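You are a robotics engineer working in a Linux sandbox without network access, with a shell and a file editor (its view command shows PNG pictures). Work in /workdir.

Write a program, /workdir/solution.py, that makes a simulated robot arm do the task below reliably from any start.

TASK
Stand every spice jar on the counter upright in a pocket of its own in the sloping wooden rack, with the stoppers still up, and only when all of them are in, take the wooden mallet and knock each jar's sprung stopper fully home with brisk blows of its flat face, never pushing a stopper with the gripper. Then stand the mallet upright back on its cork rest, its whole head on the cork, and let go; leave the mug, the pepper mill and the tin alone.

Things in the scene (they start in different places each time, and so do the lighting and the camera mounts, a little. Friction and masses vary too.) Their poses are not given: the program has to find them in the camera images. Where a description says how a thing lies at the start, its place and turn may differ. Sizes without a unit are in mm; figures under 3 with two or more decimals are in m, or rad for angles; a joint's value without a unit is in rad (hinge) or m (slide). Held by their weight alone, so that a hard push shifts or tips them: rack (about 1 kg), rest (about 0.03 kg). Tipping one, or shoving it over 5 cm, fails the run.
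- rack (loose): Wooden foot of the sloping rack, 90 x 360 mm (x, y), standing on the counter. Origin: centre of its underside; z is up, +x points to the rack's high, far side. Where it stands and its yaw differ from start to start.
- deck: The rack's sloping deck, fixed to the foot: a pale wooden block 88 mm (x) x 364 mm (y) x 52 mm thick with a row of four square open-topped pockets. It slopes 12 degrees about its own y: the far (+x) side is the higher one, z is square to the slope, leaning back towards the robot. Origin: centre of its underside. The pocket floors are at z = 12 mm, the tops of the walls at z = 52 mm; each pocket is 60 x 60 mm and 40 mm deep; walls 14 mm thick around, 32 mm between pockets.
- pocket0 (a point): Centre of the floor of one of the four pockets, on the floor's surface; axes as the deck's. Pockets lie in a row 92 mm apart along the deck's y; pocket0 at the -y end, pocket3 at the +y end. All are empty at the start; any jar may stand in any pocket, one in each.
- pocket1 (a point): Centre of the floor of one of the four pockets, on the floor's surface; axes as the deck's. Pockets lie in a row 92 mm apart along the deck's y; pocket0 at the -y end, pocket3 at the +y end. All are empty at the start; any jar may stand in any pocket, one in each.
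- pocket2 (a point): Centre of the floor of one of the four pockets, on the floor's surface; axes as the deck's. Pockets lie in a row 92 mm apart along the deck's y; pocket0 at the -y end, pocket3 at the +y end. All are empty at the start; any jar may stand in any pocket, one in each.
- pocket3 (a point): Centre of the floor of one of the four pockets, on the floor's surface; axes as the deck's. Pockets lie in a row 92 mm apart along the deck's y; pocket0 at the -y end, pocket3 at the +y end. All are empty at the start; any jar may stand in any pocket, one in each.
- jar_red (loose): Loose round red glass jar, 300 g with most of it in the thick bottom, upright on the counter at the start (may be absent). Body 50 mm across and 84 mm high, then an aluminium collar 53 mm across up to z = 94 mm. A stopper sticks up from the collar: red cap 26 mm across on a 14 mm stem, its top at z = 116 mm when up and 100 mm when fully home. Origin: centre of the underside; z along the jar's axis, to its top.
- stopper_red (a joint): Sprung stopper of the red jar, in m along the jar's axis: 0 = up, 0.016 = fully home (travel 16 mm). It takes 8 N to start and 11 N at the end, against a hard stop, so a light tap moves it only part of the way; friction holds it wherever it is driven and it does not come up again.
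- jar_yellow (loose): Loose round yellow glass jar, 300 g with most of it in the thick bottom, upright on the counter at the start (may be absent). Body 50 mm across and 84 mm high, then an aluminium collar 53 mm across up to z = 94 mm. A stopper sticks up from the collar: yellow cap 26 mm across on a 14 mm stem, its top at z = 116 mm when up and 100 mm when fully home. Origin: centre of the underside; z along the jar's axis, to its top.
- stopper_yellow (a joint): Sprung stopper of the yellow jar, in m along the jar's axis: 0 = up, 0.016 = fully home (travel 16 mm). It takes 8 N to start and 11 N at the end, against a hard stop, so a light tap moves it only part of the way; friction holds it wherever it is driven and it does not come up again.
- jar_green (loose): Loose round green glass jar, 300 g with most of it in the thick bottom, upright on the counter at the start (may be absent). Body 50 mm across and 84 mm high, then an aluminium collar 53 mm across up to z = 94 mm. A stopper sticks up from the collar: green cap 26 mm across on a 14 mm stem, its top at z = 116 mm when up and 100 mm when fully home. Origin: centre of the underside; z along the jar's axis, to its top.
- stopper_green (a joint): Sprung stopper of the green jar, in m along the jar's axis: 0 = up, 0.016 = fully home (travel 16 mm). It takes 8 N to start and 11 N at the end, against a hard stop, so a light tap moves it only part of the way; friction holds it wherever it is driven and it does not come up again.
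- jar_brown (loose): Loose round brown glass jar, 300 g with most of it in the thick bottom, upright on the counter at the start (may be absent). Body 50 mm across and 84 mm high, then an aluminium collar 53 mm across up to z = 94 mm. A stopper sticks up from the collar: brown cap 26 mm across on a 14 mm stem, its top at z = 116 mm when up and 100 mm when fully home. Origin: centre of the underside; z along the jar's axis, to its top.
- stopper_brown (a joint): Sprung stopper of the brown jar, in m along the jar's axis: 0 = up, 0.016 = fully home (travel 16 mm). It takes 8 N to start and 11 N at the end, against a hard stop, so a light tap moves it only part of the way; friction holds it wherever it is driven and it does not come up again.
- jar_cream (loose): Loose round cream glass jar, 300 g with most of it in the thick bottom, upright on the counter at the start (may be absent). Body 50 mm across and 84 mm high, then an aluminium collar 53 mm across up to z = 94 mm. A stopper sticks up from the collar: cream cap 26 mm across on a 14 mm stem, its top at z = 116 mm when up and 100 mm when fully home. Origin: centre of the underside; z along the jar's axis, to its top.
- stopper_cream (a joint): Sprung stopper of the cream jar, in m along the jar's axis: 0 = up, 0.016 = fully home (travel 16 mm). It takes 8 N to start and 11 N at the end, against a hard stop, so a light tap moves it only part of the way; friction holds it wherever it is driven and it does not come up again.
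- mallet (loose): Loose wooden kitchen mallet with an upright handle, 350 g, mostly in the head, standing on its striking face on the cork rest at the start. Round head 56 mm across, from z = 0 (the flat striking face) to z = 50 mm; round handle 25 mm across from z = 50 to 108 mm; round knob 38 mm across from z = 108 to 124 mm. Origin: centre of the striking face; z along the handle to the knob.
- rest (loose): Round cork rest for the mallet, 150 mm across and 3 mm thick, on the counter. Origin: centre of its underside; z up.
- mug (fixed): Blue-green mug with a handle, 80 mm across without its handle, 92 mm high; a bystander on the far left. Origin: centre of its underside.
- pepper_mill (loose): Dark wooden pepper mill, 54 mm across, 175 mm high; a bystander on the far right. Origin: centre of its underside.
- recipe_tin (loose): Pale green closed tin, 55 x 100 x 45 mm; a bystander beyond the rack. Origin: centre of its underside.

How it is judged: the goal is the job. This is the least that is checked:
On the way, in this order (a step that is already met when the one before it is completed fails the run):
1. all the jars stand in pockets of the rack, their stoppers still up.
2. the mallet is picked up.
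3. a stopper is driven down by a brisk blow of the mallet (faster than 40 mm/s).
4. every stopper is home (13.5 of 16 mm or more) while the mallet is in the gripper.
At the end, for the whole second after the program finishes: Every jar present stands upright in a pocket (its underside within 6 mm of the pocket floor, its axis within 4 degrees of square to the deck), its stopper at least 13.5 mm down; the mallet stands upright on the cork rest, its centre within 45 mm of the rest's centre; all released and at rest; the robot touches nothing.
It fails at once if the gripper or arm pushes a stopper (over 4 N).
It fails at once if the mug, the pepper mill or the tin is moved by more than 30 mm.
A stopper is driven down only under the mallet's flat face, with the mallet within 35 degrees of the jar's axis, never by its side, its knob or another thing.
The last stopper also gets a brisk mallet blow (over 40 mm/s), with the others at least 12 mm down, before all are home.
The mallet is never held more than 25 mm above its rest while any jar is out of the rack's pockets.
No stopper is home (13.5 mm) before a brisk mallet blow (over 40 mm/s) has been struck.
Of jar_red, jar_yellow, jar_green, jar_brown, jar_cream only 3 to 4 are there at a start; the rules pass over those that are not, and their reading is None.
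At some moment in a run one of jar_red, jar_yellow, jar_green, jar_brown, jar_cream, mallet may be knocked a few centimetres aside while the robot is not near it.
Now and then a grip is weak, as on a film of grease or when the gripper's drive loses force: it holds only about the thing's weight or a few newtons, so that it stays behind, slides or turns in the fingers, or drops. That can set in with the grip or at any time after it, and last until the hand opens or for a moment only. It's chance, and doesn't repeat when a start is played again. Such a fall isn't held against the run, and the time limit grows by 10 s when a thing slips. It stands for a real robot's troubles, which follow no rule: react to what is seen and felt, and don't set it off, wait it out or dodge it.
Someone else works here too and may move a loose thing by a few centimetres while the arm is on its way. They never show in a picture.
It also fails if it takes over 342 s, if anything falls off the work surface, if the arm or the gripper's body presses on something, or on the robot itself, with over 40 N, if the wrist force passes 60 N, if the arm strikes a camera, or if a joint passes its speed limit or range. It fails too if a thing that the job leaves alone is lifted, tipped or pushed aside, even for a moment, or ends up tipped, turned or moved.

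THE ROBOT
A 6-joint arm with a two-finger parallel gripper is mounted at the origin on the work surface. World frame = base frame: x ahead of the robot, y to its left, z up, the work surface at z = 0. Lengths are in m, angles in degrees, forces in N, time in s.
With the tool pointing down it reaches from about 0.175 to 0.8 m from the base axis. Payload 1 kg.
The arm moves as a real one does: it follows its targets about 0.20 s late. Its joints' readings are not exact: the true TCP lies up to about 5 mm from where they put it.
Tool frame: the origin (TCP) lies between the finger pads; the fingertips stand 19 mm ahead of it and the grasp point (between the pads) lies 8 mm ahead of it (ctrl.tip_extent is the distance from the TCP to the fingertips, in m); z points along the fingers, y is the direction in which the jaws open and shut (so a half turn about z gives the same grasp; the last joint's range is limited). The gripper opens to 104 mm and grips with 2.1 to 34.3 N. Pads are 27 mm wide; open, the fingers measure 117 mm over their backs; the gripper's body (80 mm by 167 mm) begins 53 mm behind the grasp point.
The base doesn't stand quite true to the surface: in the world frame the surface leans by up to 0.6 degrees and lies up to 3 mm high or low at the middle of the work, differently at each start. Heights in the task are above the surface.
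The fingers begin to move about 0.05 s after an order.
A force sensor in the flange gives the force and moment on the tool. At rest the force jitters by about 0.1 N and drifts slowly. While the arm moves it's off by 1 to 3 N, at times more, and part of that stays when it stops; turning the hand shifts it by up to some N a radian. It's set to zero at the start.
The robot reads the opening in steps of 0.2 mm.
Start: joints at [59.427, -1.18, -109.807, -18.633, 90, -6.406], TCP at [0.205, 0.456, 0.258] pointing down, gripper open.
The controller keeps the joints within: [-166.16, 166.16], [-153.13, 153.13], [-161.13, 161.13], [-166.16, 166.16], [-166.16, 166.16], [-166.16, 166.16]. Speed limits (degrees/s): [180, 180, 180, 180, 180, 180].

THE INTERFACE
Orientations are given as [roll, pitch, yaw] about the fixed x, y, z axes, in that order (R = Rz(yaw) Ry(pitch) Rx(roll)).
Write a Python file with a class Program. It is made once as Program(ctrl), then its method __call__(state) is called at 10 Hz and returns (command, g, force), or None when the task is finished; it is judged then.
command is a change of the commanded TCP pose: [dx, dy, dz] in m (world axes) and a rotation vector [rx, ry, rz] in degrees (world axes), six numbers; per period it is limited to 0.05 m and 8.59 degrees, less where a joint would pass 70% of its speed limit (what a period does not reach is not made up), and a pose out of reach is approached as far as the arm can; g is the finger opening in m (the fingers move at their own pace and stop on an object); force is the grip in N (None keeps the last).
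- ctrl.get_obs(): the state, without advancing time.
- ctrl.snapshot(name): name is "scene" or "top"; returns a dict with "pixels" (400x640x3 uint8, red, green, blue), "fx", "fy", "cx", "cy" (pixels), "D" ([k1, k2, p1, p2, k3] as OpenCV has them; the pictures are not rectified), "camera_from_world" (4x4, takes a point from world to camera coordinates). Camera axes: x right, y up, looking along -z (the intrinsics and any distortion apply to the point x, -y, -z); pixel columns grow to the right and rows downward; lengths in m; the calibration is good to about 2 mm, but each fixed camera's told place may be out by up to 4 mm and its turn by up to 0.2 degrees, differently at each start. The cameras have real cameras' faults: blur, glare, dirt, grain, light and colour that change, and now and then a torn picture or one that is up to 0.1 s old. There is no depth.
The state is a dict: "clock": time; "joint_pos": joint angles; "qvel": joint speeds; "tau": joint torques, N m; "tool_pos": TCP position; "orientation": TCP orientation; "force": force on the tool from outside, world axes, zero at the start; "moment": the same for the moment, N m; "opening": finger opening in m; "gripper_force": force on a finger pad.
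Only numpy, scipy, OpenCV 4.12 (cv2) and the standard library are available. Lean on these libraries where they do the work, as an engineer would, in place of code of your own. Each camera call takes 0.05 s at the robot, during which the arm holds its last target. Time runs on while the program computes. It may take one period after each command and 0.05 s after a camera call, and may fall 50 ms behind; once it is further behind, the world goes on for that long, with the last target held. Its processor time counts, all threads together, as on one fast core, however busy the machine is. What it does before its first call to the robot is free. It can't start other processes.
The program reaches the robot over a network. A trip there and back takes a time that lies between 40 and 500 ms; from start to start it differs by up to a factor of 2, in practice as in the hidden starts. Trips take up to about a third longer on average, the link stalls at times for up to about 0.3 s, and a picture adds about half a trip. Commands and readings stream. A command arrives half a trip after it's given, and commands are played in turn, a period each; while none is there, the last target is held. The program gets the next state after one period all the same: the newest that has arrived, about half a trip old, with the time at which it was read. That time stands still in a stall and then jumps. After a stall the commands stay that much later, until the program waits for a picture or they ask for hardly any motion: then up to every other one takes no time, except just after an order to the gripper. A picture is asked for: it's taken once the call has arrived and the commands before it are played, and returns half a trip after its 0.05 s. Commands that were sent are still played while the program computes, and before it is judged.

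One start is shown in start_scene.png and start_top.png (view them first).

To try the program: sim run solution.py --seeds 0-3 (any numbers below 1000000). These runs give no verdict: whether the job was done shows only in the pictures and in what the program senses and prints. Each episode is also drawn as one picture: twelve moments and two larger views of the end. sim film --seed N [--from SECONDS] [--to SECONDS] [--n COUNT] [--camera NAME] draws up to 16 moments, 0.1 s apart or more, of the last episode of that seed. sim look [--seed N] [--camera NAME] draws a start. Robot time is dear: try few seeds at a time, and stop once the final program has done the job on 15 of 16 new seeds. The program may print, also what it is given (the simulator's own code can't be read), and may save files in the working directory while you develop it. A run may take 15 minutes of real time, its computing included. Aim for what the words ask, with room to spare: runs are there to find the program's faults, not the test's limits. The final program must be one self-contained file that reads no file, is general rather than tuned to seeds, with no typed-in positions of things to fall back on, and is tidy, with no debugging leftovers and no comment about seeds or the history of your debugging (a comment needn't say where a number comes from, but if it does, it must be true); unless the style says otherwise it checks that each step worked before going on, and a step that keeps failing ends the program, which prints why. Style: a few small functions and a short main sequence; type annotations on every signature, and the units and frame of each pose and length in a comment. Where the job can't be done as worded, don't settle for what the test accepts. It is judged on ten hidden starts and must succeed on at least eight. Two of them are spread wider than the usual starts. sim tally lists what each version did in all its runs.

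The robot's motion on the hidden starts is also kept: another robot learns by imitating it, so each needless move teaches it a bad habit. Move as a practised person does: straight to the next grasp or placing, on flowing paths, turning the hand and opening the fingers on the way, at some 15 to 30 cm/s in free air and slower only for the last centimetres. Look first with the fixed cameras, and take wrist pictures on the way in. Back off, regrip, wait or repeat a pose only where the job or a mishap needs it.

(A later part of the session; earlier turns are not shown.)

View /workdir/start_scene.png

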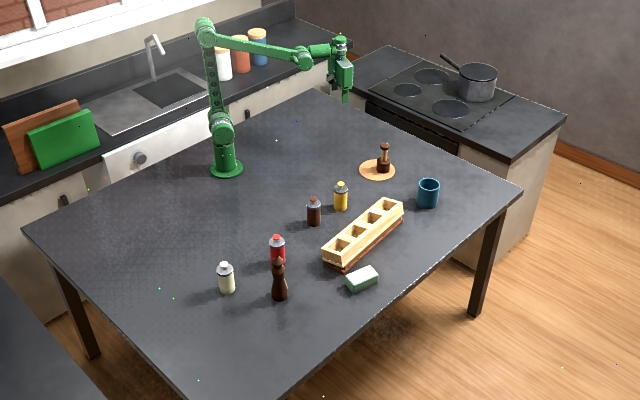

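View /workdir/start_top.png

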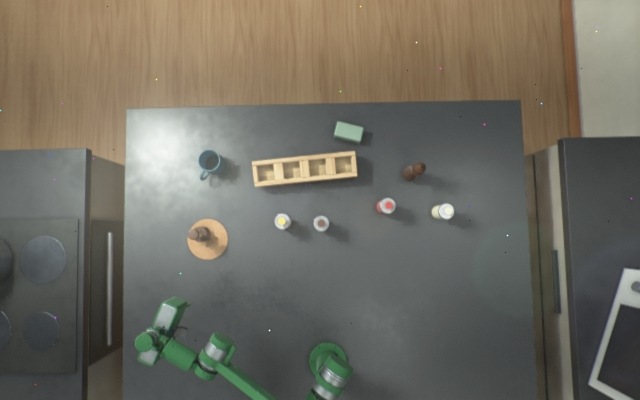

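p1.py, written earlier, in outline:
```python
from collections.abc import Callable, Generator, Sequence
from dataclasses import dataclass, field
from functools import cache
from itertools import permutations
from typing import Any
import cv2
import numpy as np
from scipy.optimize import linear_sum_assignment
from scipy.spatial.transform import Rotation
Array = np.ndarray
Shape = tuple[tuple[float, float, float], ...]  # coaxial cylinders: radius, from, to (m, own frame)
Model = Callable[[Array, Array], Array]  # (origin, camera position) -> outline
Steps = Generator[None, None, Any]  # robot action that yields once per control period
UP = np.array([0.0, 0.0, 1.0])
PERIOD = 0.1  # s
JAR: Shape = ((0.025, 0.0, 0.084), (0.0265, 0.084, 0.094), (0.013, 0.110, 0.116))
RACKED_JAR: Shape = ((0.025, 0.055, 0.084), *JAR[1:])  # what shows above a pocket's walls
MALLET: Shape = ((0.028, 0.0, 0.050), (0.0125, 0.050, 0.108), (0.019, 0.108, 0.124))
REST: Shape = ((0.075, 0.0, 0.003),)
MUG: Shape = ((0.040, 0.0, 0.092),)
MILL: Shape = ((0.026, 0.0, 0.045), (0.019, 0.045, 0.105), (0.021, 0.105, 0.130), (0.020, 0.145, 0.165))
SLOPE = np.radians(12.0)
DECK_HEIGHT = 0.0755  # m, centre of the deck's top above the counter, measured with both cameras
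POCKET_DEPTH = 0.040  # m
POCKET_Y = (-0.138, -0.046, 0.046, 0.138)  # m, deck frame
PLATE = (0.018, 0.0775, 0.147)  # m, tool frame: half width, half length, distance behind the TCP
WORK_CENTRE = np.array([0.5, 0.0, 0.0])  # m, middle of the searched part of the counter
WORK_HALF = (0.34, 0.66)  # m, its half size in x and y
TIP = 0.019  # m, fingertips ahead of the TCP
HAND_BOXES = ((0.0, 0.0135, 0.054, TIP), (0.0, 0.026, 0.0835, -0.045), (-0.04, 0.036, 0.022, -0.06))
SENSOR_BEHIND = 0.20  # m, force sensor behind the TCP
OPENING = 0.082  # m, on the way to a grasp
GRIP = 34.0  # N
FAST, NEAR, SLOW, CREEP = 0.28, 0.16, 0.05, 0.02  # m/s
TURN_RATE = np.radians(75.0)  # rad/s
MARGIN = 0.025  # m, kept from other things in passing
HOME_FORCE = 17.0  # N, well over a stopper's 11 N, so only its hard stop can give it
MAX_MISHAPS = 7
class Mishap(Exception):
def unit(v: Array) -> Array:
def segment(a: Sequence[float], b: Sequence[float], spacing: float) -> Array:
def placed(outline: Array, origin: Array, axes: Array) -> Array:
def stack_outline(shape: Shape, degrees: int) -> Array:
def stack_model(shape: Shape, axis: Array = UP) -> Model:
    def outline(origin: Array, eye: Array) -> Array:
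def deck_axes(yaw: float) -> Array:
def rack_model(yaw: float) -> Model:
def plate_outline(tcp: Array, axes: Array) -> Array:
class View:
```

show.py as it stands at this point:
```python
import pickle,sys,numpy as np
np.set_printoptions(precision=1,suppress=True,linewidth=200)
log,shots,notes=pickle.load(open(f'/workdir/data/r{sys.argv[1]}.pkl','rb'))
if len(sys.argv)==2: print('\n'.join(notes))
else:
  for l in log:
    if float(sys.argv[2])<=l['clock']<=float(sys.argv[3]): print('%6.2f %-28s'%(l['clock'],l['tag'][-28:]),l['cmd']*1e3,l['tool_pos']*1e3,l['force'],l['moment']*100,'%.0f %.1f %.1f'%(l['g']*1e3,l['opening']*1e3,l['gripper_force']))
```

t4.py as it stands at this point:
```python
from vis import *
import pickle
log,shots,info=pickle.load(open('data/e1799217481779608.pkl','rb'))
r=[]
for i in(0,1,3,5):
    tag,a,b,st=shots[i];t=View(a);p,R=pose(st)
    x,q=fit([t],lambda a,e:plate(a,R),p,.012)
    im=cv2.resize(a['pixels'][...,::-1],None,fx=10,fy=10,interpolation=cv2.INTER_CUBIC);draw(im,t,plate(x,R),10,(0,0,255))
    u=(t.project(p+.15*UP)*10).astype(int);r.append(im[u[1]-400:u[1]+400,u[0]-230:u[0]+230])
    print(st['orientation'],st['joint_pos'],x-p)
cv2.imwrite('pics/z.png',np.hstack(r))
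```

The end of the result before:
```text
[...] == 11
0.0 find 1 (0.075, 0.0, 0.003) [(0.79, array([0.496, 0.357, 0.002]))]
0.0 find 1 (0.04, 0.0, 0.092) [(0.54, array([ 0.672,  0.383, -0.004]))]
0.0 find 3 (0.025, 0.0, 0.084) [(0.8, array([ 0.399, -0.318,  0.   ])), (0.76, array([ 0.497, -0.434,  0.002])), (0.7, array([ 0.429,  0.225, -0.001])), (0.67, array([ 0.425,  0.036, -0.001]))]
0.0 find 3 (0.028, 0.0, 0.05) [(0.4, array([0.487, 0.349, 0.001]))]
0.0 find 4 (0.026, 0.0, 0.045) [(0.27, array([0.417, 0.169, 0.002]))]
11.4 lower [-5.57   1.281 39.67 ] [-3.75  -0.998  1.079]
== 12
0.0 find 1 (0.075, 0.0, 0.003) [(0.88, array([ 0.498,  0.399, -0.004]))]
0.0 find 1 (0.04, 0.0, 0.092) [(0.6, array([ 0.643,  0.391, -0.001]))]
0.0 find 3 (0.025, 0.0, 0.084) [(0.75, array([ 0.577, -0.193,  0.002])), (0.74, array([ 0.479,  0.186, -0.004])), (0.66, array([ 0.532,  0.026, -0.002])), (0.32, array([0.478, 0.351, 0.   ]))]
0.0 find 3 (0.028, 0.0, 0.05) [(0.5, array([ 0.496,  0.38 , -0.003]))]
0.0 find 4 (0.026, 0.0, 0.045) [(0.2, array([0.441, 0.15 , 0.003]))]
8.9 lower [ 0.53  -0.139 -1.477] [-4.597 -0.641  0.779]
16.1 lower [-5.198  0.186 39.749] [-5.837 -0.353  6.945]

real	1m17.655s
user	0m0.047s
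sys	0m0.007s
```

```bash
cd /workdir; cat > crop.py <<'E'
import pickle,sys,cv2,numpy as np
# crop.py seed:index ...   crops around the hand (or the work area with w)
from p1 import *
ims=[]
for a in sys.argv[1:]:
    s,i,*w=a.split(':');log,shots,notes=pickle.load(open(f'data/r{s}.pkl','rb'))
    if i[0] in 'ts':
        c=[x for x in shots if x[0][0]==i[0]];n,x,st=min(c,key=lambda x:abs(x[2]['clock']-float(i[1:])))
    else: n,x,st=shots[int(i)]
    v=View(x,np.zeros(2));h=120 if w else 60
    u=v.project(np.array([.55,.05,.05]) if w else st['tool_pos']+(.1 if n=='top' else 0)*UP).astype(int)
    im=cv2.getRectSubPix(x['pixels'],(2*h,2*h),(float(u[0]),float(u[1])))[...,::-1];im=cv2.resize(im,(480,480),interpolation=cv2.INTER_CUBIC)
    cv2.putText(im,f"{s} {n} {st['clock']:.1f}",(5,20),0,.6,(0,0,255),2);ims.append(im)
while len(ims)%4: ims.append(ims[0]*0)
cv2.imwrite('pics/z.png',np.vstack([np.hstack(ims[i:i+4]) for i in range(0,len(ims),4)]))
E
python3 show.py 5 | tail -9; python3 show.py 5 3 7;for s in 11 12; do python3 show.py $s | tail -9; done; for s in 8 9 6; do python3 show.py $s | grep -E 'follow|locate|offset'; done; python3 crop.py 5:s3 5:t4.7 11:s5 11:t7 11:t10 12:s11 12:t12.5 12:t15 6:t27:w 6:s27:w 9:t28:w 9:s28:w
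```

View /workdir/pics/z.png

```text
0.0 locate True [1.2 0.  0. ] [1.207 0.01  0.039]
3.2 follow 3 0.51 0.5 0.59 [3.67 1.33 0.  ]
3.2 follow 3 0.55 0.6 0.67 [3.33 1.33 0.  ]
3.2 follow 3 0.33 0.36 0.41 [2.   2.33 0.  ]
3.2 follow 3 0.39 0.4 0.48 [1.66 2.67 0.  ]
3.2 follow 3 0.27 0.27 0.33 [0.34 3.99 0.  ]
4.7 locate True [2.  3.2 0. ] [3.025 2.148 0.902]
5.0 closed 0.052204999999999994 33.99514033226296
5.0 offset [ 1.246 -0.    90.902]
  3.08 k_jar/reach_over/travel/move [435.8 245.3 163. ] [393.  287.8 183.7] [-1.6 -1.6 -0. ] [-10.4   9.1  -2. ] 82 82.0 0.0
  3.17 rack_jar/grasp/move          [435.8 245.3 159.8] [409.  271.5 176.3] [-0.4 -4.4  1.2] [-17.9   8.   -3.1] 82 82.0 0.0
  3.48 rack_jar/grasp/move          [435.8 245.3 151.8] [435.2 246.1 165.6] [-1.6 -3.  -0.3] [-18.2   7.2  -3.2] 82 82.0 0.0
  3.58 rack_jar/grasp/move          [435.8 245.3 139. ] [436.7 245.5 164.8] [-1.1 -2.9  0.3] [-19.3  10.   -7.1] 82 82.0 0.0
  3.68 rack_jar/grasp/move          [435.8 245.3 123. ] [437.9 246.2 163. ] [-0.9 -2.6  0.6] [-20.9   6.4  -4.5] 82 82.0 0.0
  3.78 rack_jar/grasp/move          [435.8 245.3 108. ] [438.  247.2 157.4] [-1.1 -3.5  0.5] [-23.6  10.4  -4.9] 82 82.0 0.0
  3.88 rack_jar/grasp/move          [435.8 245.3  96.7] [437.3 246.9 148.1] [-1.1 -2.6  0.2] [-20.2  13.   -5.7] 82 82.0 0.0
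  3.98 rack_jar/grasp/move          [435.8 245.3  90.2] [437.6 247.  138.3] [ 0.1 -2.6  0.9] [-19.5   4.1  -2.3] 82 82.0 0.0
  4.08 rack_jar/grasp/move          [435.8 245.3  88. ] [437.6 246.9 125.4] [-0.1 -2.7  0.5] [-19.3   6.7  -2.7] 82 82.0 0.0
  4.17 rack_jar/grasp/settle        [435.8 245.3  88. ] [437.4 246.8 113.3] [-1.3 -3.2  1. ] [-21.2   9.7  -5.9] 82 82.0 0.0
  4.28 rack_jar/grasp/settle        [435.8 245.3  88. ] [437.2 246.6 101.5] [-1.3 -3.1  0.2] [-21.   10.7  -7.5] 82 82.0 0.0
  4.38 rack_jar/grasp/settle        [435.8 245.3  88. ] [437.1 246.4  94.6] [-0.7 -3.   1. ] [-21.7   9.4  -4.5] 82 82.0 0.0
  4.48 rack_jar/grasp/settle        [435.8 245.3  88. ] [437.3 246.2  91.2] [-1.  -1.7  0.5] [-14.8   7.5  -5.9] 82 82.0 0.0
  4.58 rack_jar/grasp/close_on/wait [435.8 245.3  88. ] [437.5 246.   89.9] [-0.8 -2.9  0.9] [-22.9   7.8  -3.8] 44 82.0 0.0
  4.68 rack_jar/grasp/close_on/wait [438.  244.3  88.9] [437.6 245.8  89.4] [-0.7 -3.   0.6] [-22.1   5.8  -1.7] 44 82.0 0.0
  5.00 rack_jar/travel/move         [438.  244.3  92.1] [438.1 244.5  88.8] [-1.6 -2.3  0.7] [-11.3   6.2  -4.7] 44 52.2 34.0
  5.10 rack_jar/travel/move         [438.2 244.2 100.4] [437.8 244.9  88.8] [-0.7 -1.7  0.6] [-12.3  -0.7  -3.9] 44 52.2 34.0
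  5.20 rack_jar/travel/move         [439.6 244.  115.9] [437.7 244.5  88.6] [-1.7 -2.5  1.1] [-21.7  16.6  -5.1] 44 52.6 8.7
  5.29 rack_jar/travel/move         [443.  243.3 137.9] [436.8 244.5  89.1] [-0.8 -1.7 -1.7] [-4.7  0.7 -5. ] 44 52.6 8.4
  5.40 rack_jar/travel/move         [448.5 242.1 163.1] [436.2 244.4  94.8] [-1.1 -2.6 -2.2] [-18.7  10.9  -4. ] 44 52.6 8.4
  5.48 rack_jar/travel/move         [455.9 240.6 184.9] [437.1 244.5 104. ] [-1.3 -3.9 -2. ] [-28.7  15.9  -3.9] 44 52.6 8.4
  5.60 move                         [455.9 240.6 188.1] [440.  245.8 123.6] [ 0.1 -2.7 -0.9] [-21.3   7.4  -3. ] 44 45.5 0.0
  5.70 move                         [455.9 240.6 196.1] [444.5 245.5 144.8] [-0.7 -3.4 -0.5] [-17.6   9.6  -2.5] 44 44.1 0.0
  5.79 move                         [455.9 240.6 208.9] [449.8 244.8 164.4] [-1.5 -3.   0.4] [-11.8  16.9  -6.6] 44 43.9 0.0
  5.90 move                         [455.9 240.6 222.1] [452.9 244.  179.2] [-1.4 -2.4  0.3] [-11.2   8.7  -2.5] 44 43.9 0.0
  6.00 move                         [455.9 240.6 230.7] [453.8 243.2 188.7] [-1.1 -2.2 -0.4] [-10.1  11.2  -5.1] 44 43.9 0.0
  6.10 move                         [455.9 240.6 234.5] [454.5 242.8 199.6] [-2.3 -2.1 -0.4] [-12.8  17.   -7.3] 44 43.9 0.0
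  6.20 move                         [455.9 240.6 234.9] [454.9 242.7 211.6] [-1.7 -2.5 -0.2] [-11.8  10.9  -4.4] 44 43.9 0.0
  6.30 wait                         [455.9 240.6 234.9] [455.1 242.7 222. ] [-2.1 -2.2 -0.3] [-14.   12.5  -4.5] 44 43.9 0.0
  6.40 wait                         [455.9 240.6 234.9] [455.3 242.5 229. ] [-1.6 -1.5 -0.7] [-5.  14.4 -5.8] 44 43.9 0.0
  6.49 wait                         [455.9 240.6 234.9] [455.2 242.3 232.2] [-0.3 -2.  -0.3] [-9.3  7.4 -0.3] 44 43.9 0.0
  6.60 wait                         [455.9 240.6 234.9] [455.2 242.1 233.6] [-1.  -2.2 -0.7] [-11.6  10.2  -2.9] 44 43.9 0.0
  6.70 wait                         [455.9 240.6 234.9] [455.3 242.  234.2] [-0.7 -2.6 -0.1] [-15.7   7.2  -0.3] 44 43.9 0.0
  6.80 wait                         [455.9 240.6 234.9] [455.3 241.9 234.4] [-0.8 -2.9 -0.3] [-17.3   7.3  -0.5] 44 43.9 0.0
  6.90 wait                         [455.9 240.6 234.9] [455.4 241.9 234.6] [-1.  -2.7 -0.5] [-14.7  10.3  -1.9] 44 43.9 0.0
  7.00 wait                         [455.9 240.6 234.9] [455.4 241.9 234.7] [-0.9 -2.4 -0.6] [-12.5   9.   -2.6] 44 43.9 0.0
3.2 follow 3 0.71 0.71 0.71 [ 0.33 -0.67  0.  ]
3.2 follow 3 0.58 0.65 0.65 [0.33 0.34 0.  ]
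3.2 follow 3 0.53 0.54 0.54 [0.   0.67 0.  ]
3.2 follow 3 0.6 0.59 0.6 [ 1.   -0.33  0.  ]
6.6 locate True [-4.4 -1.2  0. ] [0.297 2.131 1.655]
7.0 closed 0.052204999999999994 34.0001636557281
7.0 offset [ 2.103  0.    91.655]
10.5 locate True [-4.  -1.6  0. ] [-0.672 -0.513 -1.011]
11.4 lower [-5.57   1.281 39.67 ] [-3.75  -0.998  1.079]
8.9 lower [ 0.53  -0.139 -1.477] [-4.597 -0.641  0.779]
10.8 follow 3 0.69 0.68 0.69 [2. 0. 0.]
10.8 follow 3 0.53 0.52 0.54 [0.33 1.   0.  ]
10.8 follow 3 0.41 0.37 0.39 [2. 1. 0.]
12.3 locate True [0.4 2.4 0. ] [-1.016  0.462  0.446]
12.5 closed 0.052204999999999994 33.998766092117876
12.5 offset [ 0.947  0.    90.446]
14.4 locate True [0.8 2.  0. ] [-0.143  0.189 -0.424]
16.1 lower [-5.198  0.186 39.749] [-5.837 -0.353  6.945]
0.0 locate True [-0.4 -0.4  0. ] [-0.393 -0.385  0.027]
4.0 follow 3 0.75 0.77 0.77 [ 0.33 -0.67  0.  ]
4.0 follow 3 0.69 0.68 0.68 [0.33 0.67 0.  ]
4.0 follow 3 0.61 0.6 0.6 [1.33 0.   0.  ]
4.0 follow 3 0.62 0.62 0.61 [-2.    2.33  0.  ]
4.0 follow 3 0.72 0.72 0.72 [-0.33  0.33  0.  ]
5.5 locate True [ 1.2 -2.4  0. ] [ 3.2   -2.486  1.751]
5.7 offset [ 2.832 -0.    91.751]
7.6 locate True [2. 0. 0.] [ 0.483  2.71  -0.109]
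11.9 follow 3 0.75 0.75 0.75 [ 0.33 -0.33  0.  ]
11.9 follow 3 0.69 0.66 0.67 [0.67 0.67 0.  ]
11.9 follow 3 0.62 0.56 0.55 [-2.33  2.67  0.  ]
11.9 follow 3 0.61 0.59 0.59 [1.34 0.33 0.  ]
13.3 locate True [ 0.4 -2.4  0. ] [-1.111 -2.018  0.172]
13.6 offset [ 1.879  0.    90.172]
15.8 locate True [ 1.6 -1.6  0. ] [ 0.73   0.525 -0.25 ]
20.3 follow 3 0.75 0.75 0.75 [0.67 0.   0.  ]
20.3 follow 3 0.62 0.56 0.56 [-2.34  2.67  0.  ]
20.3 follow 3 0.69 0.68 0.7 [1. 1. 0.]
21.6 locate True [-0.  -2.4  0. ] [-1.138 -0.554  0.229]
21.9 offset [ 0.443  0.    90.229]
24.2 locate True [ 1.2 -1.6  0. ] [ 0.814 -0.035 -0.243]
29.1 follow 3 0.62 0.56 0.55 [-2.33  2.66  0.  ]
29.1 follow 3 0.75 0.09 0.72 [10.   13.33  0.  ]
31.1 locate True [-0.8 -3.2  0. ] [-1.698 -0.915  0.311]
31.3 offset [ 0.748  0.    90.311]
33.7 locate True [ 1.2 -3.2  0. ] [ 1.568 -0.607 -0.557]
38.2 follow 3 0.62 0.58 0.57 [-2.    2.33  0.  ]
39.6 locate True [1.2 1.2 0. ] [0.475 5.254 0.516]
40.0 offset [ -5.18   -0.    116.516]
41.9 locate True [ 1.6 -0.8  0. ] [ 0.033 -1.453 -0.541]
58.2 follow 1 0.21 0.21 0.21 [-27.66 -63.99   0.  ]
61.0 follow 3 0.62 0.44 0.54 [4.   0.66 0.  ]
0.0 locate True [5.6 0.8 0. ] [5.61  0.811 0.022]
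3.8 follow 3 0.67 0.71 0.72 [1.   0.67 0.  ]
3.8 follow 3 0.67 0.63 0.63 [ 1.   -0.67  0.  ]
3.8 follow 3 0.53 0.53 0.55 [1.33 2.33 0.  ]
3.8 follow 3 0.59 -0.14 0.61 [-19.33  -9.34   0.  ]
5.6 locate True [5.2 0.4 0. ] [ 1.227 -0.414  1.79 ]
5.8 offset [ 0.546 -0.    91.79 ]
7.2 locate True [5.6 0.8 0. ] [ 0.012 -0.004 -0.589]
11.3 follow 3 0.67 0.65 0.65 [ 1.   -0.33  0.  ]
11.3 follow 3 0.53 0.53 0.55 [1.33 2.33 0.  ]
11.3 follow 3 0.67 0.63 0.63 [ 1.   -0.33  0.  ]
12.7 locate True [5.6 0.4 0. ] [0.544 0.196 0.618]
12.9 offset [-0.164 -0.    90.618]
14.6 locate True [ 5.6 -0.8  0. ] [-0.505 -1.822 -0.09 ]
19.1 follow 3 0.53 0.53 0.55 [1.33 1.34 0.  ]
19.1 follow 3 0.67 0.63 0.65 [0.33 1.   0.  ]
20.5 locate True [4.  0.4 0. ] [-1.058  1.751  0.129]
20.7 offset [-1.804  0.    90.129]
23.1 locate True [ 5.2 -0.4  0. ] [ 0.623 -1.684 -0.429]
0.0 locate True [-2.4 -5.2  0. ] [-2.394 -5.189  0.041]
4.1 follow 3 0.76 0.75 0.75 [0.   0.34 0.  ]
4.1 follow 3 0.5 0.56 0.58 [-0.66  1.66  0.  ]
4.1 follow 3 0.5 0.5 0.5 [-0.33  0.33  0.  ]
4.1 follow 3 0.53 0.48 0.48 [0.33 0.   0.  ]
5.6 locate True [-2.4  1.2  0. ] [1.843 6.549 1.01 ]
5.9 offset [-3.948  0.    91.01 ]
7.7 locate True [-0.4 -2.4  0. ] [ 1.27  -2.9   -0.368]
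11.2 follow 3 0.76 0.75 0.75 [0.   0.33 0.  ]
11.2 follow 3 0.5 0.49 0.5 [-0.33  0.33  0.  ]
11.2 follow 3 0.5 0.47 0.5 [-5.    4.67  0.  ]
12.7 locate True [-2.   0.8  0. ] [-0.943  2.616  0.274]
13.0 offset [-0.716  0.    90.274]
14.9 locate True [ 0.8 -2.4  0. ] [ 2.658 -3.108 -0.177]
18.7 follow 3 0.5 0.51 0.51 [-0.33  0.33  0.  ]
18.7 follow 3 0.76 0.74 0.74 [-0.33  0.66  0.  ]
20.1 locate True [-0.8 -4.   0. ] [-1.26  -1.689  0.28 ]
20.7 offset [ 1.758  0.    90.28 ]
22.1 locate True [ 0.8 -3.2  0. ] [ 1.069 -0.145 -0.427]
```

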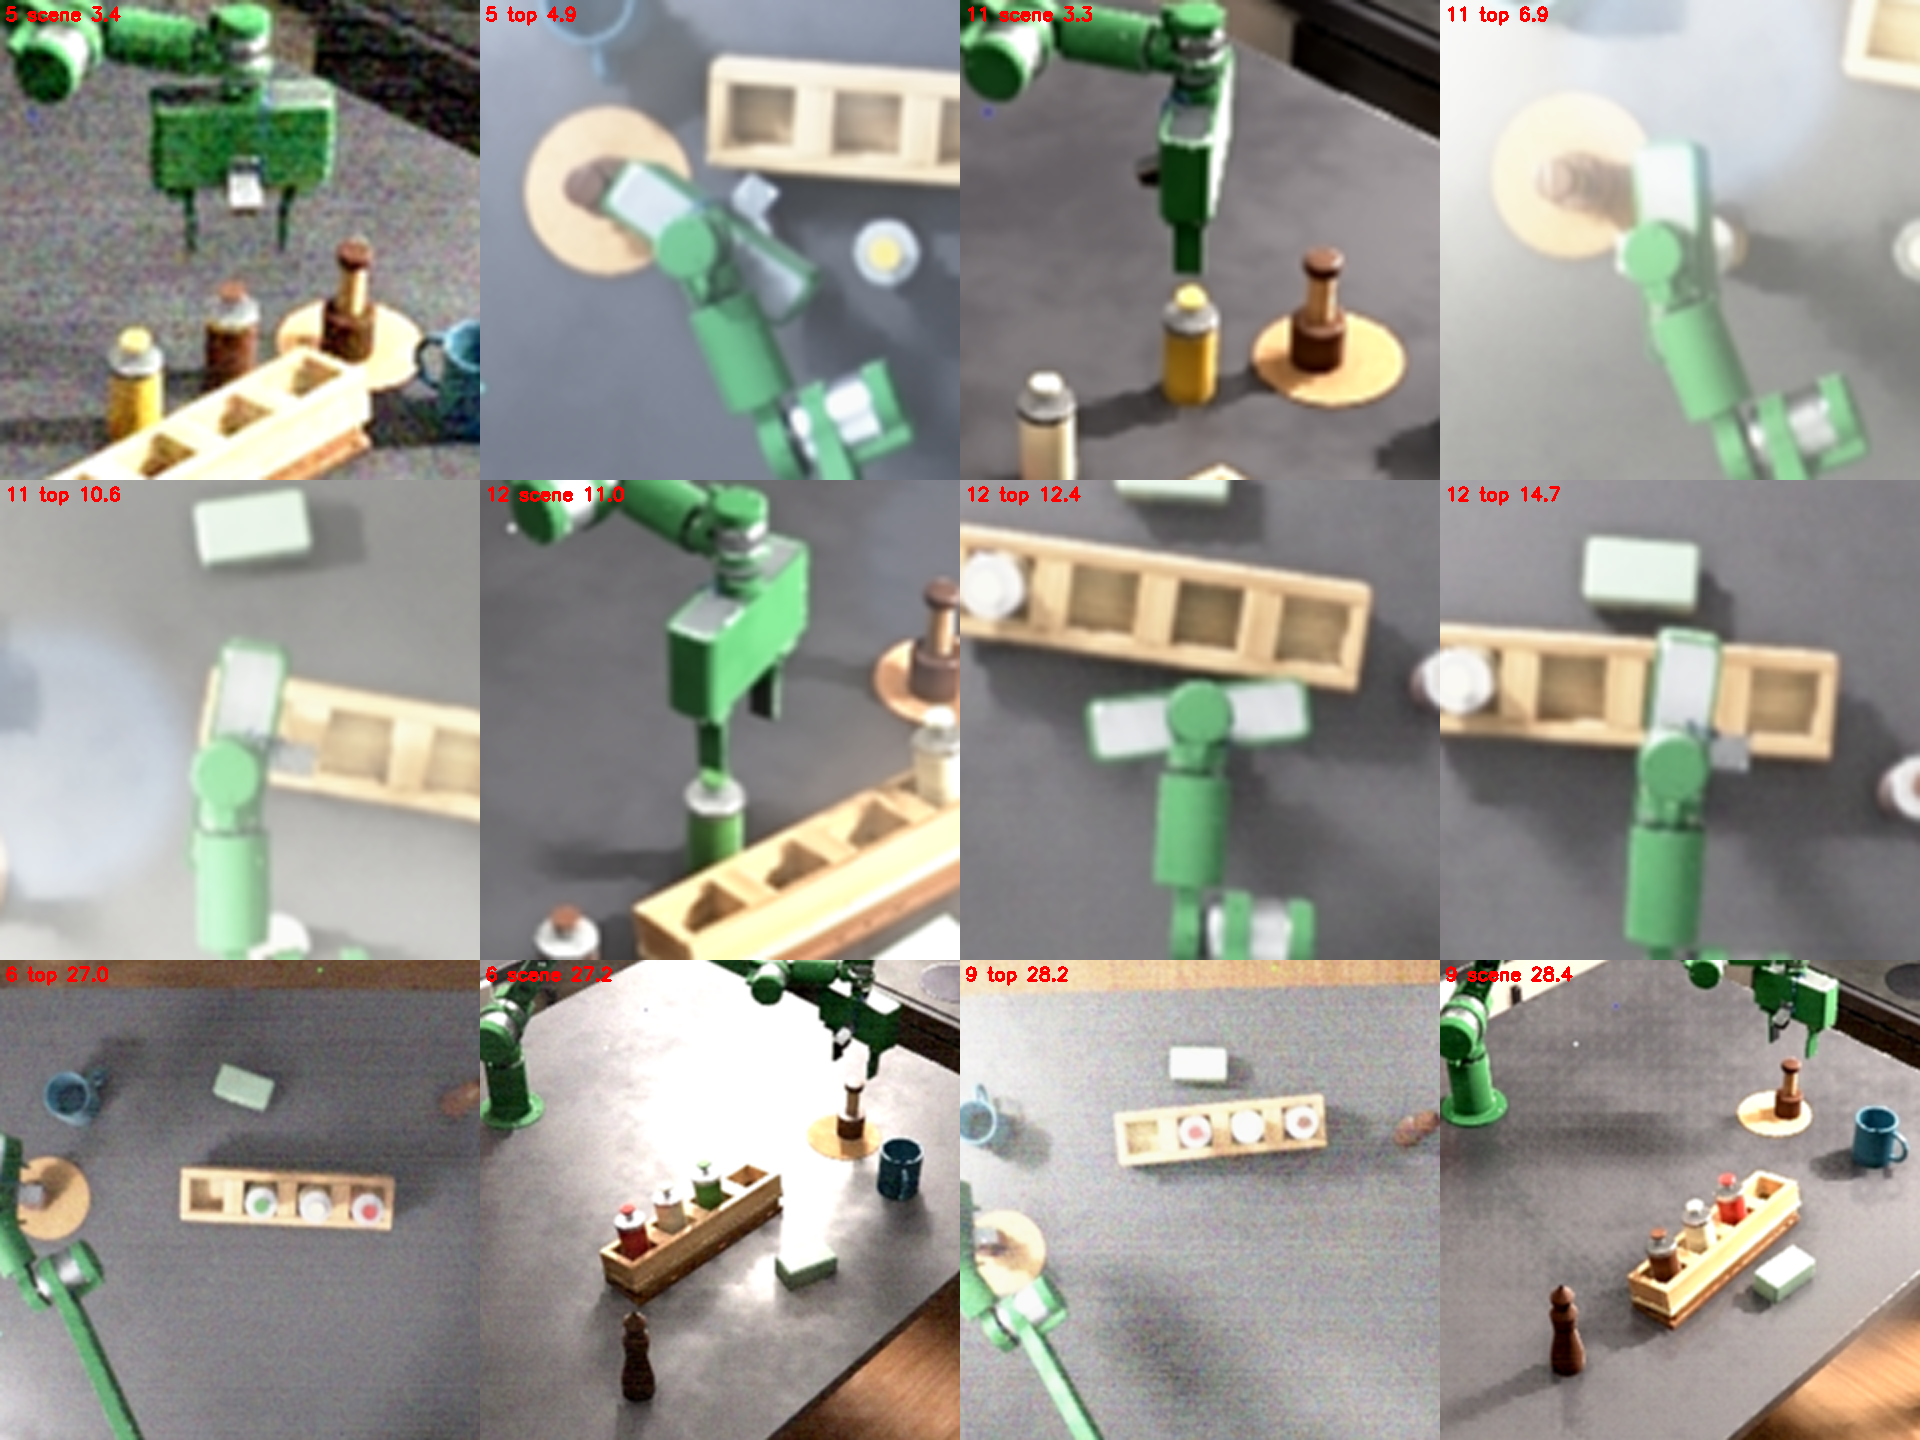

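```bash
cd /workdir; python3 show.py 11 6.5 12.3 | cut -c1-7,20-; python3 show.py 12 12.3 16.8 | cut -c1-7,20-; sim film --seed 11 --from 9.5 --to 12.5 --n 4; sim film --seed 12 --from 14.5 --to 16.5 --n 4
```

```text
  6.54 sp/close_on/wait [434.2 227.3  89. ] [434.  228.6  91.8] [-0.4  3.1  0.8] [-4.2 -0.4 -0.7] 44 82.0 0.0
  6.63 sp/close_on/wait [433.7 228.7  90.7] [434.  228.6  91.2] [-0.6  3.7  0.9] [-4.7 -0.6  1. ] 44 82.0 0.0
  6.97 vel/move         [433.7 228.7  93.9] [433.5 229.1  90.6] [0.6 3.4 0.1] [  1.6 -18.1   0.1] 44 52.2 34.0
  7.08 vel/move         [433.7 228.6 102.2] [433.5 229.1  90.6] [0.1 3.7 0.4] [  1.7 -10.6   2.7] 44 52.2 34.0
  7.17 vel/move         [433.9 228.4 117.8] [433.6 229.1  90.6] [-0.2  3.5  1.2] [  3.9 -19.2   2.3] 44 52.2 34.0
  7.28 vel/move         [434.4 227.9 140.2] [432.3 228.1  90.8] [ 0.3  3.5 -2.7] [ 0.8 -7.2  2.1] 44 52.2 34.0
  7.37 vel/move         [435.2 227.1 166.1] [430.9 226.9  94. ] [-0.3  2.7 -5.8] [-2.8  2.3  0.7] 44 52.2 34.0
  7.47 vel/move         [436.2 226.1 194.1] [431.9 226.5 106.9] [-0.3  2.7 -4.7] [-2.1  0.2  0.9] 44 52.2 34.0
  7.57 vel/move         [437.1 225.1 222. ] [432.5 226.7 122.9] [-0.8  2.5 -4.6] [-0.3  0.8  0.8] 44 52.2 34.0
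  7.67 vel/move         [438.4 223.7 248.3] [433.6 226.7 146.8] [-1.4  3.8 -3.2] [-0.9  0.2  0.4] 44 52.2 34.0
  7.76 vel/move         [441.3 220.8 268.2] [434.8 226.1 167.9] [-0.9  1.8 -2.9] [-1.2 -0.6 -0.8] 44 52.2 34.0
  7.87 vel/move         [446.  215.8 279.6] [436.2 225.3 196.9] [-1.   2.1 -3.6] [-0.7  0.5  1.7] 44 52.2 34.0
  7.97 vel/move         [452.6 209.  283.4] [437.8 224.2 225.5] [-1.2  3.2 -1.8] [-1.6  0.   0.1] 44 52.2 34.0
  8.07 vel/move         [460.  201.2 282.6] [439.5 222.9 246.4] [-1.2  1.5 -3.1] [-0.6  0.9  1.7] 44 52.2 34.0
  8.17 vel/move         [467.4 193.5 280.4] [442.2 220.4 263.2] [ 0.   2.8 -3. ] [7.  2.9 1.6] 44 52.2 34.0
  8.28 vel/move         [474.9 185.7 276.4] [447.6 214.1 273.4] [ 0.   1.  -2.3] [-4.4  3.6  2.1] 44 52.2 34.0
  8.37 vel/move         [482.3 177.9 271.2] [452.8 208.  277.3] [-2.2  1.8 -2.7] [-1.8  6.2 -0.1] 44 52.2 34.0
  8.47 vel/move         [489.8 170.2 265.5] [459.8 200.3 277.9] [-0.3  2.7 -4. ] [-0.   7.2  2.4] 44 52.2 34.0
  8.57 vel/move         [497.2 162.4 259.8] [467.2 192.9 276.2] [-1.5  1.5 -3.9] [-1.5  7.4  0.6] 44 52.2 34.0
  8.68 vel/move         [504.6 154.7 254.1] [475.4 185.4 273.9] [-2.  2. -3.] [0.9 5.8 0.8] 44 52.2 34.0
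  8.78 vel/move         [512.1 146.9 248.4] [483.  177.4 268.9] [-1.6  1.8 -2.7] [ 0.6 10.4  0.6] 44 52.2 34.0
  8.87 vel/move         [519.5 139.1 242.7] [490.  169.9 263.9] [-0.7  1.1 -2.7] [0.9 9.5 0.6] 44 52.2 34.0
  8.97 vel/move         [527.  131.4 237. ] [498.3 160.6 257.8] [-2.2  1.  -3.9] [ 0.5 11.   0.8] 44 52.2 34.0
  9.07 vel/move         [534.4 123.6 231.3] [505.9 152.5 252.1] [-2.3  0.8 -3.4] [ 1.  10.3  1.4] 44 52.2 34.0
  9.18 vel/move         [541.9 115.9 225.6] [513.3 144.8 246.4] [-1.9  0.4 -2.7] [ 1.5 12.5  2.6] 44 52.2 34.0
  9.28 vel/move         [549.3 108.1 219.9] [520.7 137.1 240.8] [-2.1  0.9 -3.2] [ 2.9 14.2  1.5] 44 52.2 34.0
  9.37 vel/move         [556.7 100.3 214.2] [527.5 130.  235.5] [-2.7  1.  -4.4] [ 1.9 15.4  2.7] 44 52.2 34.0
  9.47 vel/move         [564.2  92.6 208.5] [535.6 121.6 229.3] [-1.4  0.8 -5. ] [-0.2 17.2  0.9] 44 52.2 34.0
  9.57 vel/move         [571.6  84.8 202.8] [542.1 114.4 223.7] [-1.3 -0.2 -3.4] [ 2.8 18.1  0.9] 44 52.2 34.0
  9.68 vel/move         [579.1  77.1 197.1] [549.4 105.9 216.4] [-0.5  1.  -3.7] [ 2.5 19.   0.1] 44 52.2 34.0
  9.78 vel/move         [586.5  69.3 191.4] [556.4  98.1 210.1] [-2.2  0.2 -3.8] [ 3.2 22.6  2.3] 44 52.2 34.0
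  9.87 vel/move         [592.5  63.  186.9] [563.3  91.1 205. ] [-1.4  0.4 -2.4] [ 2.3 22.8  2.3] 44 52.2 34.0
  9.97 vel/move         [596.3  59.1 184. ] [570.7  83.3 199.3] [-1.6  0.5 -3.1] [ 2.7 24.   2.9] 44 52.2 34.0
 10.07 vel/move         [597.8  57.5 182.8] [578.6  75.  193.2] [-0.6  0.2 -2.2] [ 5.  23.1  1. ] 44 52.2 34.0
 10.17 vel/move         [597.8  57.5 182.8] [584.6  68.5 188.5] [-0.2 -0.7 -2.4] [ 2.  23.7  1.7] 44 52.2 34.0
 10.27 tle              [597.8  57.5 182.8] [589.7  63.  184.4] [ 0.9 -0.9 -3.1] [ 2.3 25.3 -0.4] 44 52.2 34.0
 10.38 tle              [597.8  57.5 182.8] [593.1  59.3 181.7] [-1.   0.5 -4.1] [ 0.6 26.2  1.5] 44 52.2 34.0
 10.47 er/move          [597.1  57.4 180.8] [594.7  57.7 180.7] [-0.4  0.5 -3.5] [ 3.6 30.5  1.1] 44 52.2 34.0
 10.75 er/move          [597.9  57.5 178.5] [597.3  57.3 182.1] [-0.2 -0.7 -3.6] [ 3.5 27.8  1.3] 44 52.2 34.0
 10.85 er/move          [599.   57.4 174.6] [597.7  57.2 182.2] [-0.3 -0.8 -3.7] [ 3.  28.2  0.8] 44 52.2 34.0
 10.95 er/move          [600.2  57.4 169.8] [598.1  57.2 181.8] [-0.3 -0.9 -3.1] [ 4.1 29.7  1.9] 44 52.2 34.0
 11.05 er/move          [601.2  57.2 164.9] [598.8  57.2 180.2] [-0.5 -1.2 -2.6] [ 5.9 29.   1.4] 44 52.2 34.0
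 11.14 er/move          [602.2  57.  160. ] [599.6  57.2 177.6] [-0.9 -0.  -3.9] [ 4.5 29.6  1.1] 44 52.2 34.0
 11.25 er/move          [603.2  56.8 155.1] [600.8  57.2 173.5] [-0.2 -0.8 -3.4] [ 3.5 30.4 -0.7] 44 52.2 34.0
 11.34 er/move          [604.2  56.6 150.2] [602.   57.2 169.7] [ 0.2  0.2 -2.8] [ 5.2 30.8 -0. ] 44 52.2 34.0
 11.45 er               [601.3  57.1 164.2] [603.7  56.9 165.7] [-3.7 -1.   1.1] [-0.3 69.5  1. ] 44 52.2 34.0
 11.54                  [601.3  57.1 167.4] [606.4  56.4 165. ] [-4.8 -0.7  7.6] [-3.4 43.4 -3. ] 44 52.2 34.0
 11.65                  [601.3  57.1 175.4] [608.3  57.4 164.5] [-1.6 -0.   7.3] [ -2.4 -10.9   3.8] 44 52.2 34.0
 11.75                  [601.3  57.1 188.2] [604.6  58.1 161.2] [ 0.3 -0.6 -4. ] [ 0.3 42.4 -2.5] 44 52.2 34.0
 11.85                  [601.3  57.1 201.4] [602.4  56.9 162. ] [-0.4 -0.8 -3.3] [ 4.9 22.6  0.2] 44 52.2 34.0
 11.94                  [601.3  57.1 210. ] [601.3  56.8 167.3] [ 0.1 -0.1 -4.2] [ 3.4 35.2 -0.3] 44 52.2 34.0
 12.03                  [601.3  57.1 213.8] [601.6  57.  176.9] [-0.3  1.1 -3.3] [ 4.4 29.8 -0.3] 44 52.2 34.0
 12.15                  [601.3  57.1 214.2] [602.5  56.7 191.8] [-0.3  0.1 -2.3] [ 0.9 26.2 -0.4] 44 52.2 34.0
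 12.25                  [601.3  57.1 214.2] [602.7  56.8 202.3] [-0.   0.1 -3.5] [ 6.2 28.3  0.4] 44 52.2 34.0
 12.54 vel/move         [530.9  24.4  91.6] [530.9  24.5  88.4] [-0.5  1.   0.7] [-6.6 -1.6  2.8] 44 52.2 34.0
 12.65 vel/move         [531.1  24.4  99.4] [530.9  24.5  88.4] [-0.6  1.1  0.5] [-8.2 -1.7  3.4] 44 52.2 34.0
 12.75 vel/move         [532.9  24.2 109.9] [530.9  24.5  88.4] [-0.7  1.2  0.9] [-6.3 -3.4  3.5] 44 52.2 34.0
 12.86 vel/move         [537.   23.8 120.6] [529.5  24.7  88.4] [-0.4  1.3 -2.7] [-9.6 -1.2  0.8] 44 52.2 34.0
 12.88 vel/move         [543.3  23.1 128.6] [529.1  24.8  88.5] [-0.4  1.9 -3.4] [-8.8 -8.   3.6] 44 52.2 34.0
 13.05 vel/move         [550.9  22.3 134.8] [529.5  25.   98.3] [-0.6  1.1 -3.6] [-7.9 -4.   5.7] 44 52.2 34.0
 13.15 vel/move         [558.5  21.6 141. ] [531.8  24.5 106.3] [-0.3  1.1 -4.5] [-9.5 -0.4  2.5] 44 52.2 34.0
 13.25 vel/move         [566.2  20.8 147.3] [535.1  24.2 114.4] [-0.2  0.5 -3.3] [-6.3 -1.3  6.2] 44 52.2 34.0
 13.35 vel/move         [573.8  20.  153.5] [540.3  24.1 122.4] [ 0.2  1.7 -3.9] [-1.6  1.2  2.9] 44 52.2 34.0
 13.45 vel/move         [581.4  19.2 159.7] [546.4  23.4 129.2] [-1.5  1.1 -4.5] [-5.7  1.8  3.7] 44 52.2 34.0
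 13.55 vel/move         [589.   18.4 166. ] [553.6  22.8 136.8] [-1.2  0.6 -3.6] [-4.9  1.1  3.4] 44 52.2 34.0
 13.65 vel/move         [596.7  17.7 172.2] [559.4  23.1 141.7] [-5.6  0.6 -5.4] [ 1.1 89.5 -0.4] 44 52.2 34.0
 13.75 vel/move         [602.8  17.  177.2] [566.3  23.1 147. ] [-2.9 -0.  -4.8] [-5.7 75.1 -2.7] 44 52.2 34.0
 13.85 vel/move         [606.6  16.7 180.3] [574.8  22.1 154.3] [-2.2  0.4 -3.6] [-4.4 31.7  0.7] 44 52.2 34.0
 13.94 vel/move         [608.1  16.5 181.6] [583.3  20.9 162. ] [-0.6  0.  -3.3] [7.4 2.2 4.8] 44 52.2 34.0
 14.05 vel/move         [608.1  16.5 181.6] [591.1  18.7 168.4] [ 0.  -0.4 -3.1] [ 0.4 16.3  1.3] 44 52.2 34.0
 14.15 tle              [608.1  16.5 181.6] [597.5  18.5 173.6] [ 0.1  0.7 -4. ] [ 6.4 16.5  4.1] 44 52.2 34.0
 14.25 tle              [608.1  16.5 181.6] [602.2  18.1 177.5] [-0.1 -0.4 -4. ] [ 1.5 18.1  1. ] 44 52.2 34.0
 14.35 tle              [608.1  16.5 181.6] [604.8  17.7 179.6] [-0.5 -0.9 -3.9] [ 4.6 19.9  2.4] 44 52.2 34.0
 14.44 er/move          [608.6  17.  181.2] [606.1  17.5 180.5] [-0.8 -0.6 -3.9] [ 7.  22.6  3.5] 44 52.2 34.0
 14.80 er/move          [611.1  16.7 181.3] [607.8  17.  181.2] [-0.6 -0.  -3.8] [ 3.8 25.7  1.8] 44 52.2 34.0
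 14.90 er/move          [615.   16.3 181.5] [607.9  16.9 181.2] [-0.9 -0.1 -3.9] [ 4.8 24.4  0.8] 44 52.2 34.0
 15.00 er/move          [620.   15.8 181.8] [608.6  16.8 181.4] [-1.1 -0.4 -4.1] [ 5.4 24.9  2.5] 44 52.2 34.0
 15.10 er/move          [625.   15.3 182.1] [610.3  16.6 181.7] [-0.9 -0.7 -4.6] [ 4.9 21.8  3.4] 44 52.2 34.0
 15.20 er/move          [629.3  14.9 181.5] [613.1  16.3 181.7] [-1.3 -0.4 -3.9] [ 6.8 24.8  2.3] 44 52.2 34.0
 15.30 er/move          [632.4  14.6 179.4] [617.   15.9 181.9] [-0.7 -0.5 -3.8] [ 7.  26.4  4.6] 44 52.2 34.0
 15.40 er/move          [634.4  14.5 175.7] [621.6  15.5 182.1] [-0.4  0.8 -4.4] [-0.4 23.5 -2.2] 44 52.2 34.0
 15.49 er/move          [635.6  14.4 171. ] [625.7  15.1 182. ] [-0.8  0.5 -3.4] [ 1.9 25.4 -0.1] 44 52.2 34.0
 15.60 er/move          [636.6  14.3 166.1] [629.8  14.7 180.8] [-0.7  0.7 -3.4] [ 1.3 22.1 -3. ] 44 52.2 34.0
 15.70 er/move          [637.6  14.3 161.2] [632.4  14.4 177.9] [-0.9 -0.6 -3.4] [ 4.5 25.6  2.6] 44 52.2 34.0
 15.80 er/move          [638.7  14.2 156.3] [634.4  14.3 174.3] [-0.7 -0.3 -3.9] [ 1.7 22.5  2.4] 44 52.2 34.0
 15.90 er/move          [639.7  14.1 151.4] [635.9  14.2 169.9] [-1.   0.2 -4.1] [ 1.  21.   0.8] 44 52.2 34.0
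 16.00 er/move          [640.8  14.1 146.5] [637.1  14.1 165.2] [-0.3  0.3 -3.2] [ 3.6 25.1  0.3] 44 52.2 34.0
 16.10 er               [637.3  14.3 163. ] [640.2  14.  164.6] [-5.8 -0.4  6.9] [ 7.  72.1  2.7] 44 52.2 34.0
 16.20                  [637.3  14.3 166.2] [643.5  14.5 164.8] [-7.4 -1.1 12.6] [-7.7 86.2 -1. ] 44 52.2 34.0
 16.30                  [637.3  14.3 174.2] [646.1  14.1 164.4] [-5.2 -0.2 12.3] [-1.2 34.7  3.6] 44 52.2 34.0
 16.40                  [637.3  14.3 187. ] [644.3  14.2 164.3] [-1.1  0.1  3.4] [ -2.3 -31.2   2.3] 44 52.2 34.0
 16.50                  [637.3  14.3 200.2] [640.8  13.9 163.8] [ 0.1  0.1 -1.7] [1.8 8.5 0.8] 44 52.2 34.0
 16.60                  [637.3  14.3 208.8] [637.2  14.1 164.5] [-0.7 -0.2 -4.8] [ 5.9 27.4  5.2] 44 52.2 34.0
 16.70                  [637.3  14.3 212.6] [636.1  14.1 172.9] [-0.4 -0.9 -4.3] [ 3.3 29.1  1.1] 44 52.2 34.0
 16.79                  [637.3  14.3 213. ] [636.9  14.1 185.2] [-0.9 -1.  -3.8] [ 3.  24.2  1.9] 44 52.2 34.0
picture: /workdir/pics/part_0_11.png
picture: /workdir/pics/part_1_12.png
```

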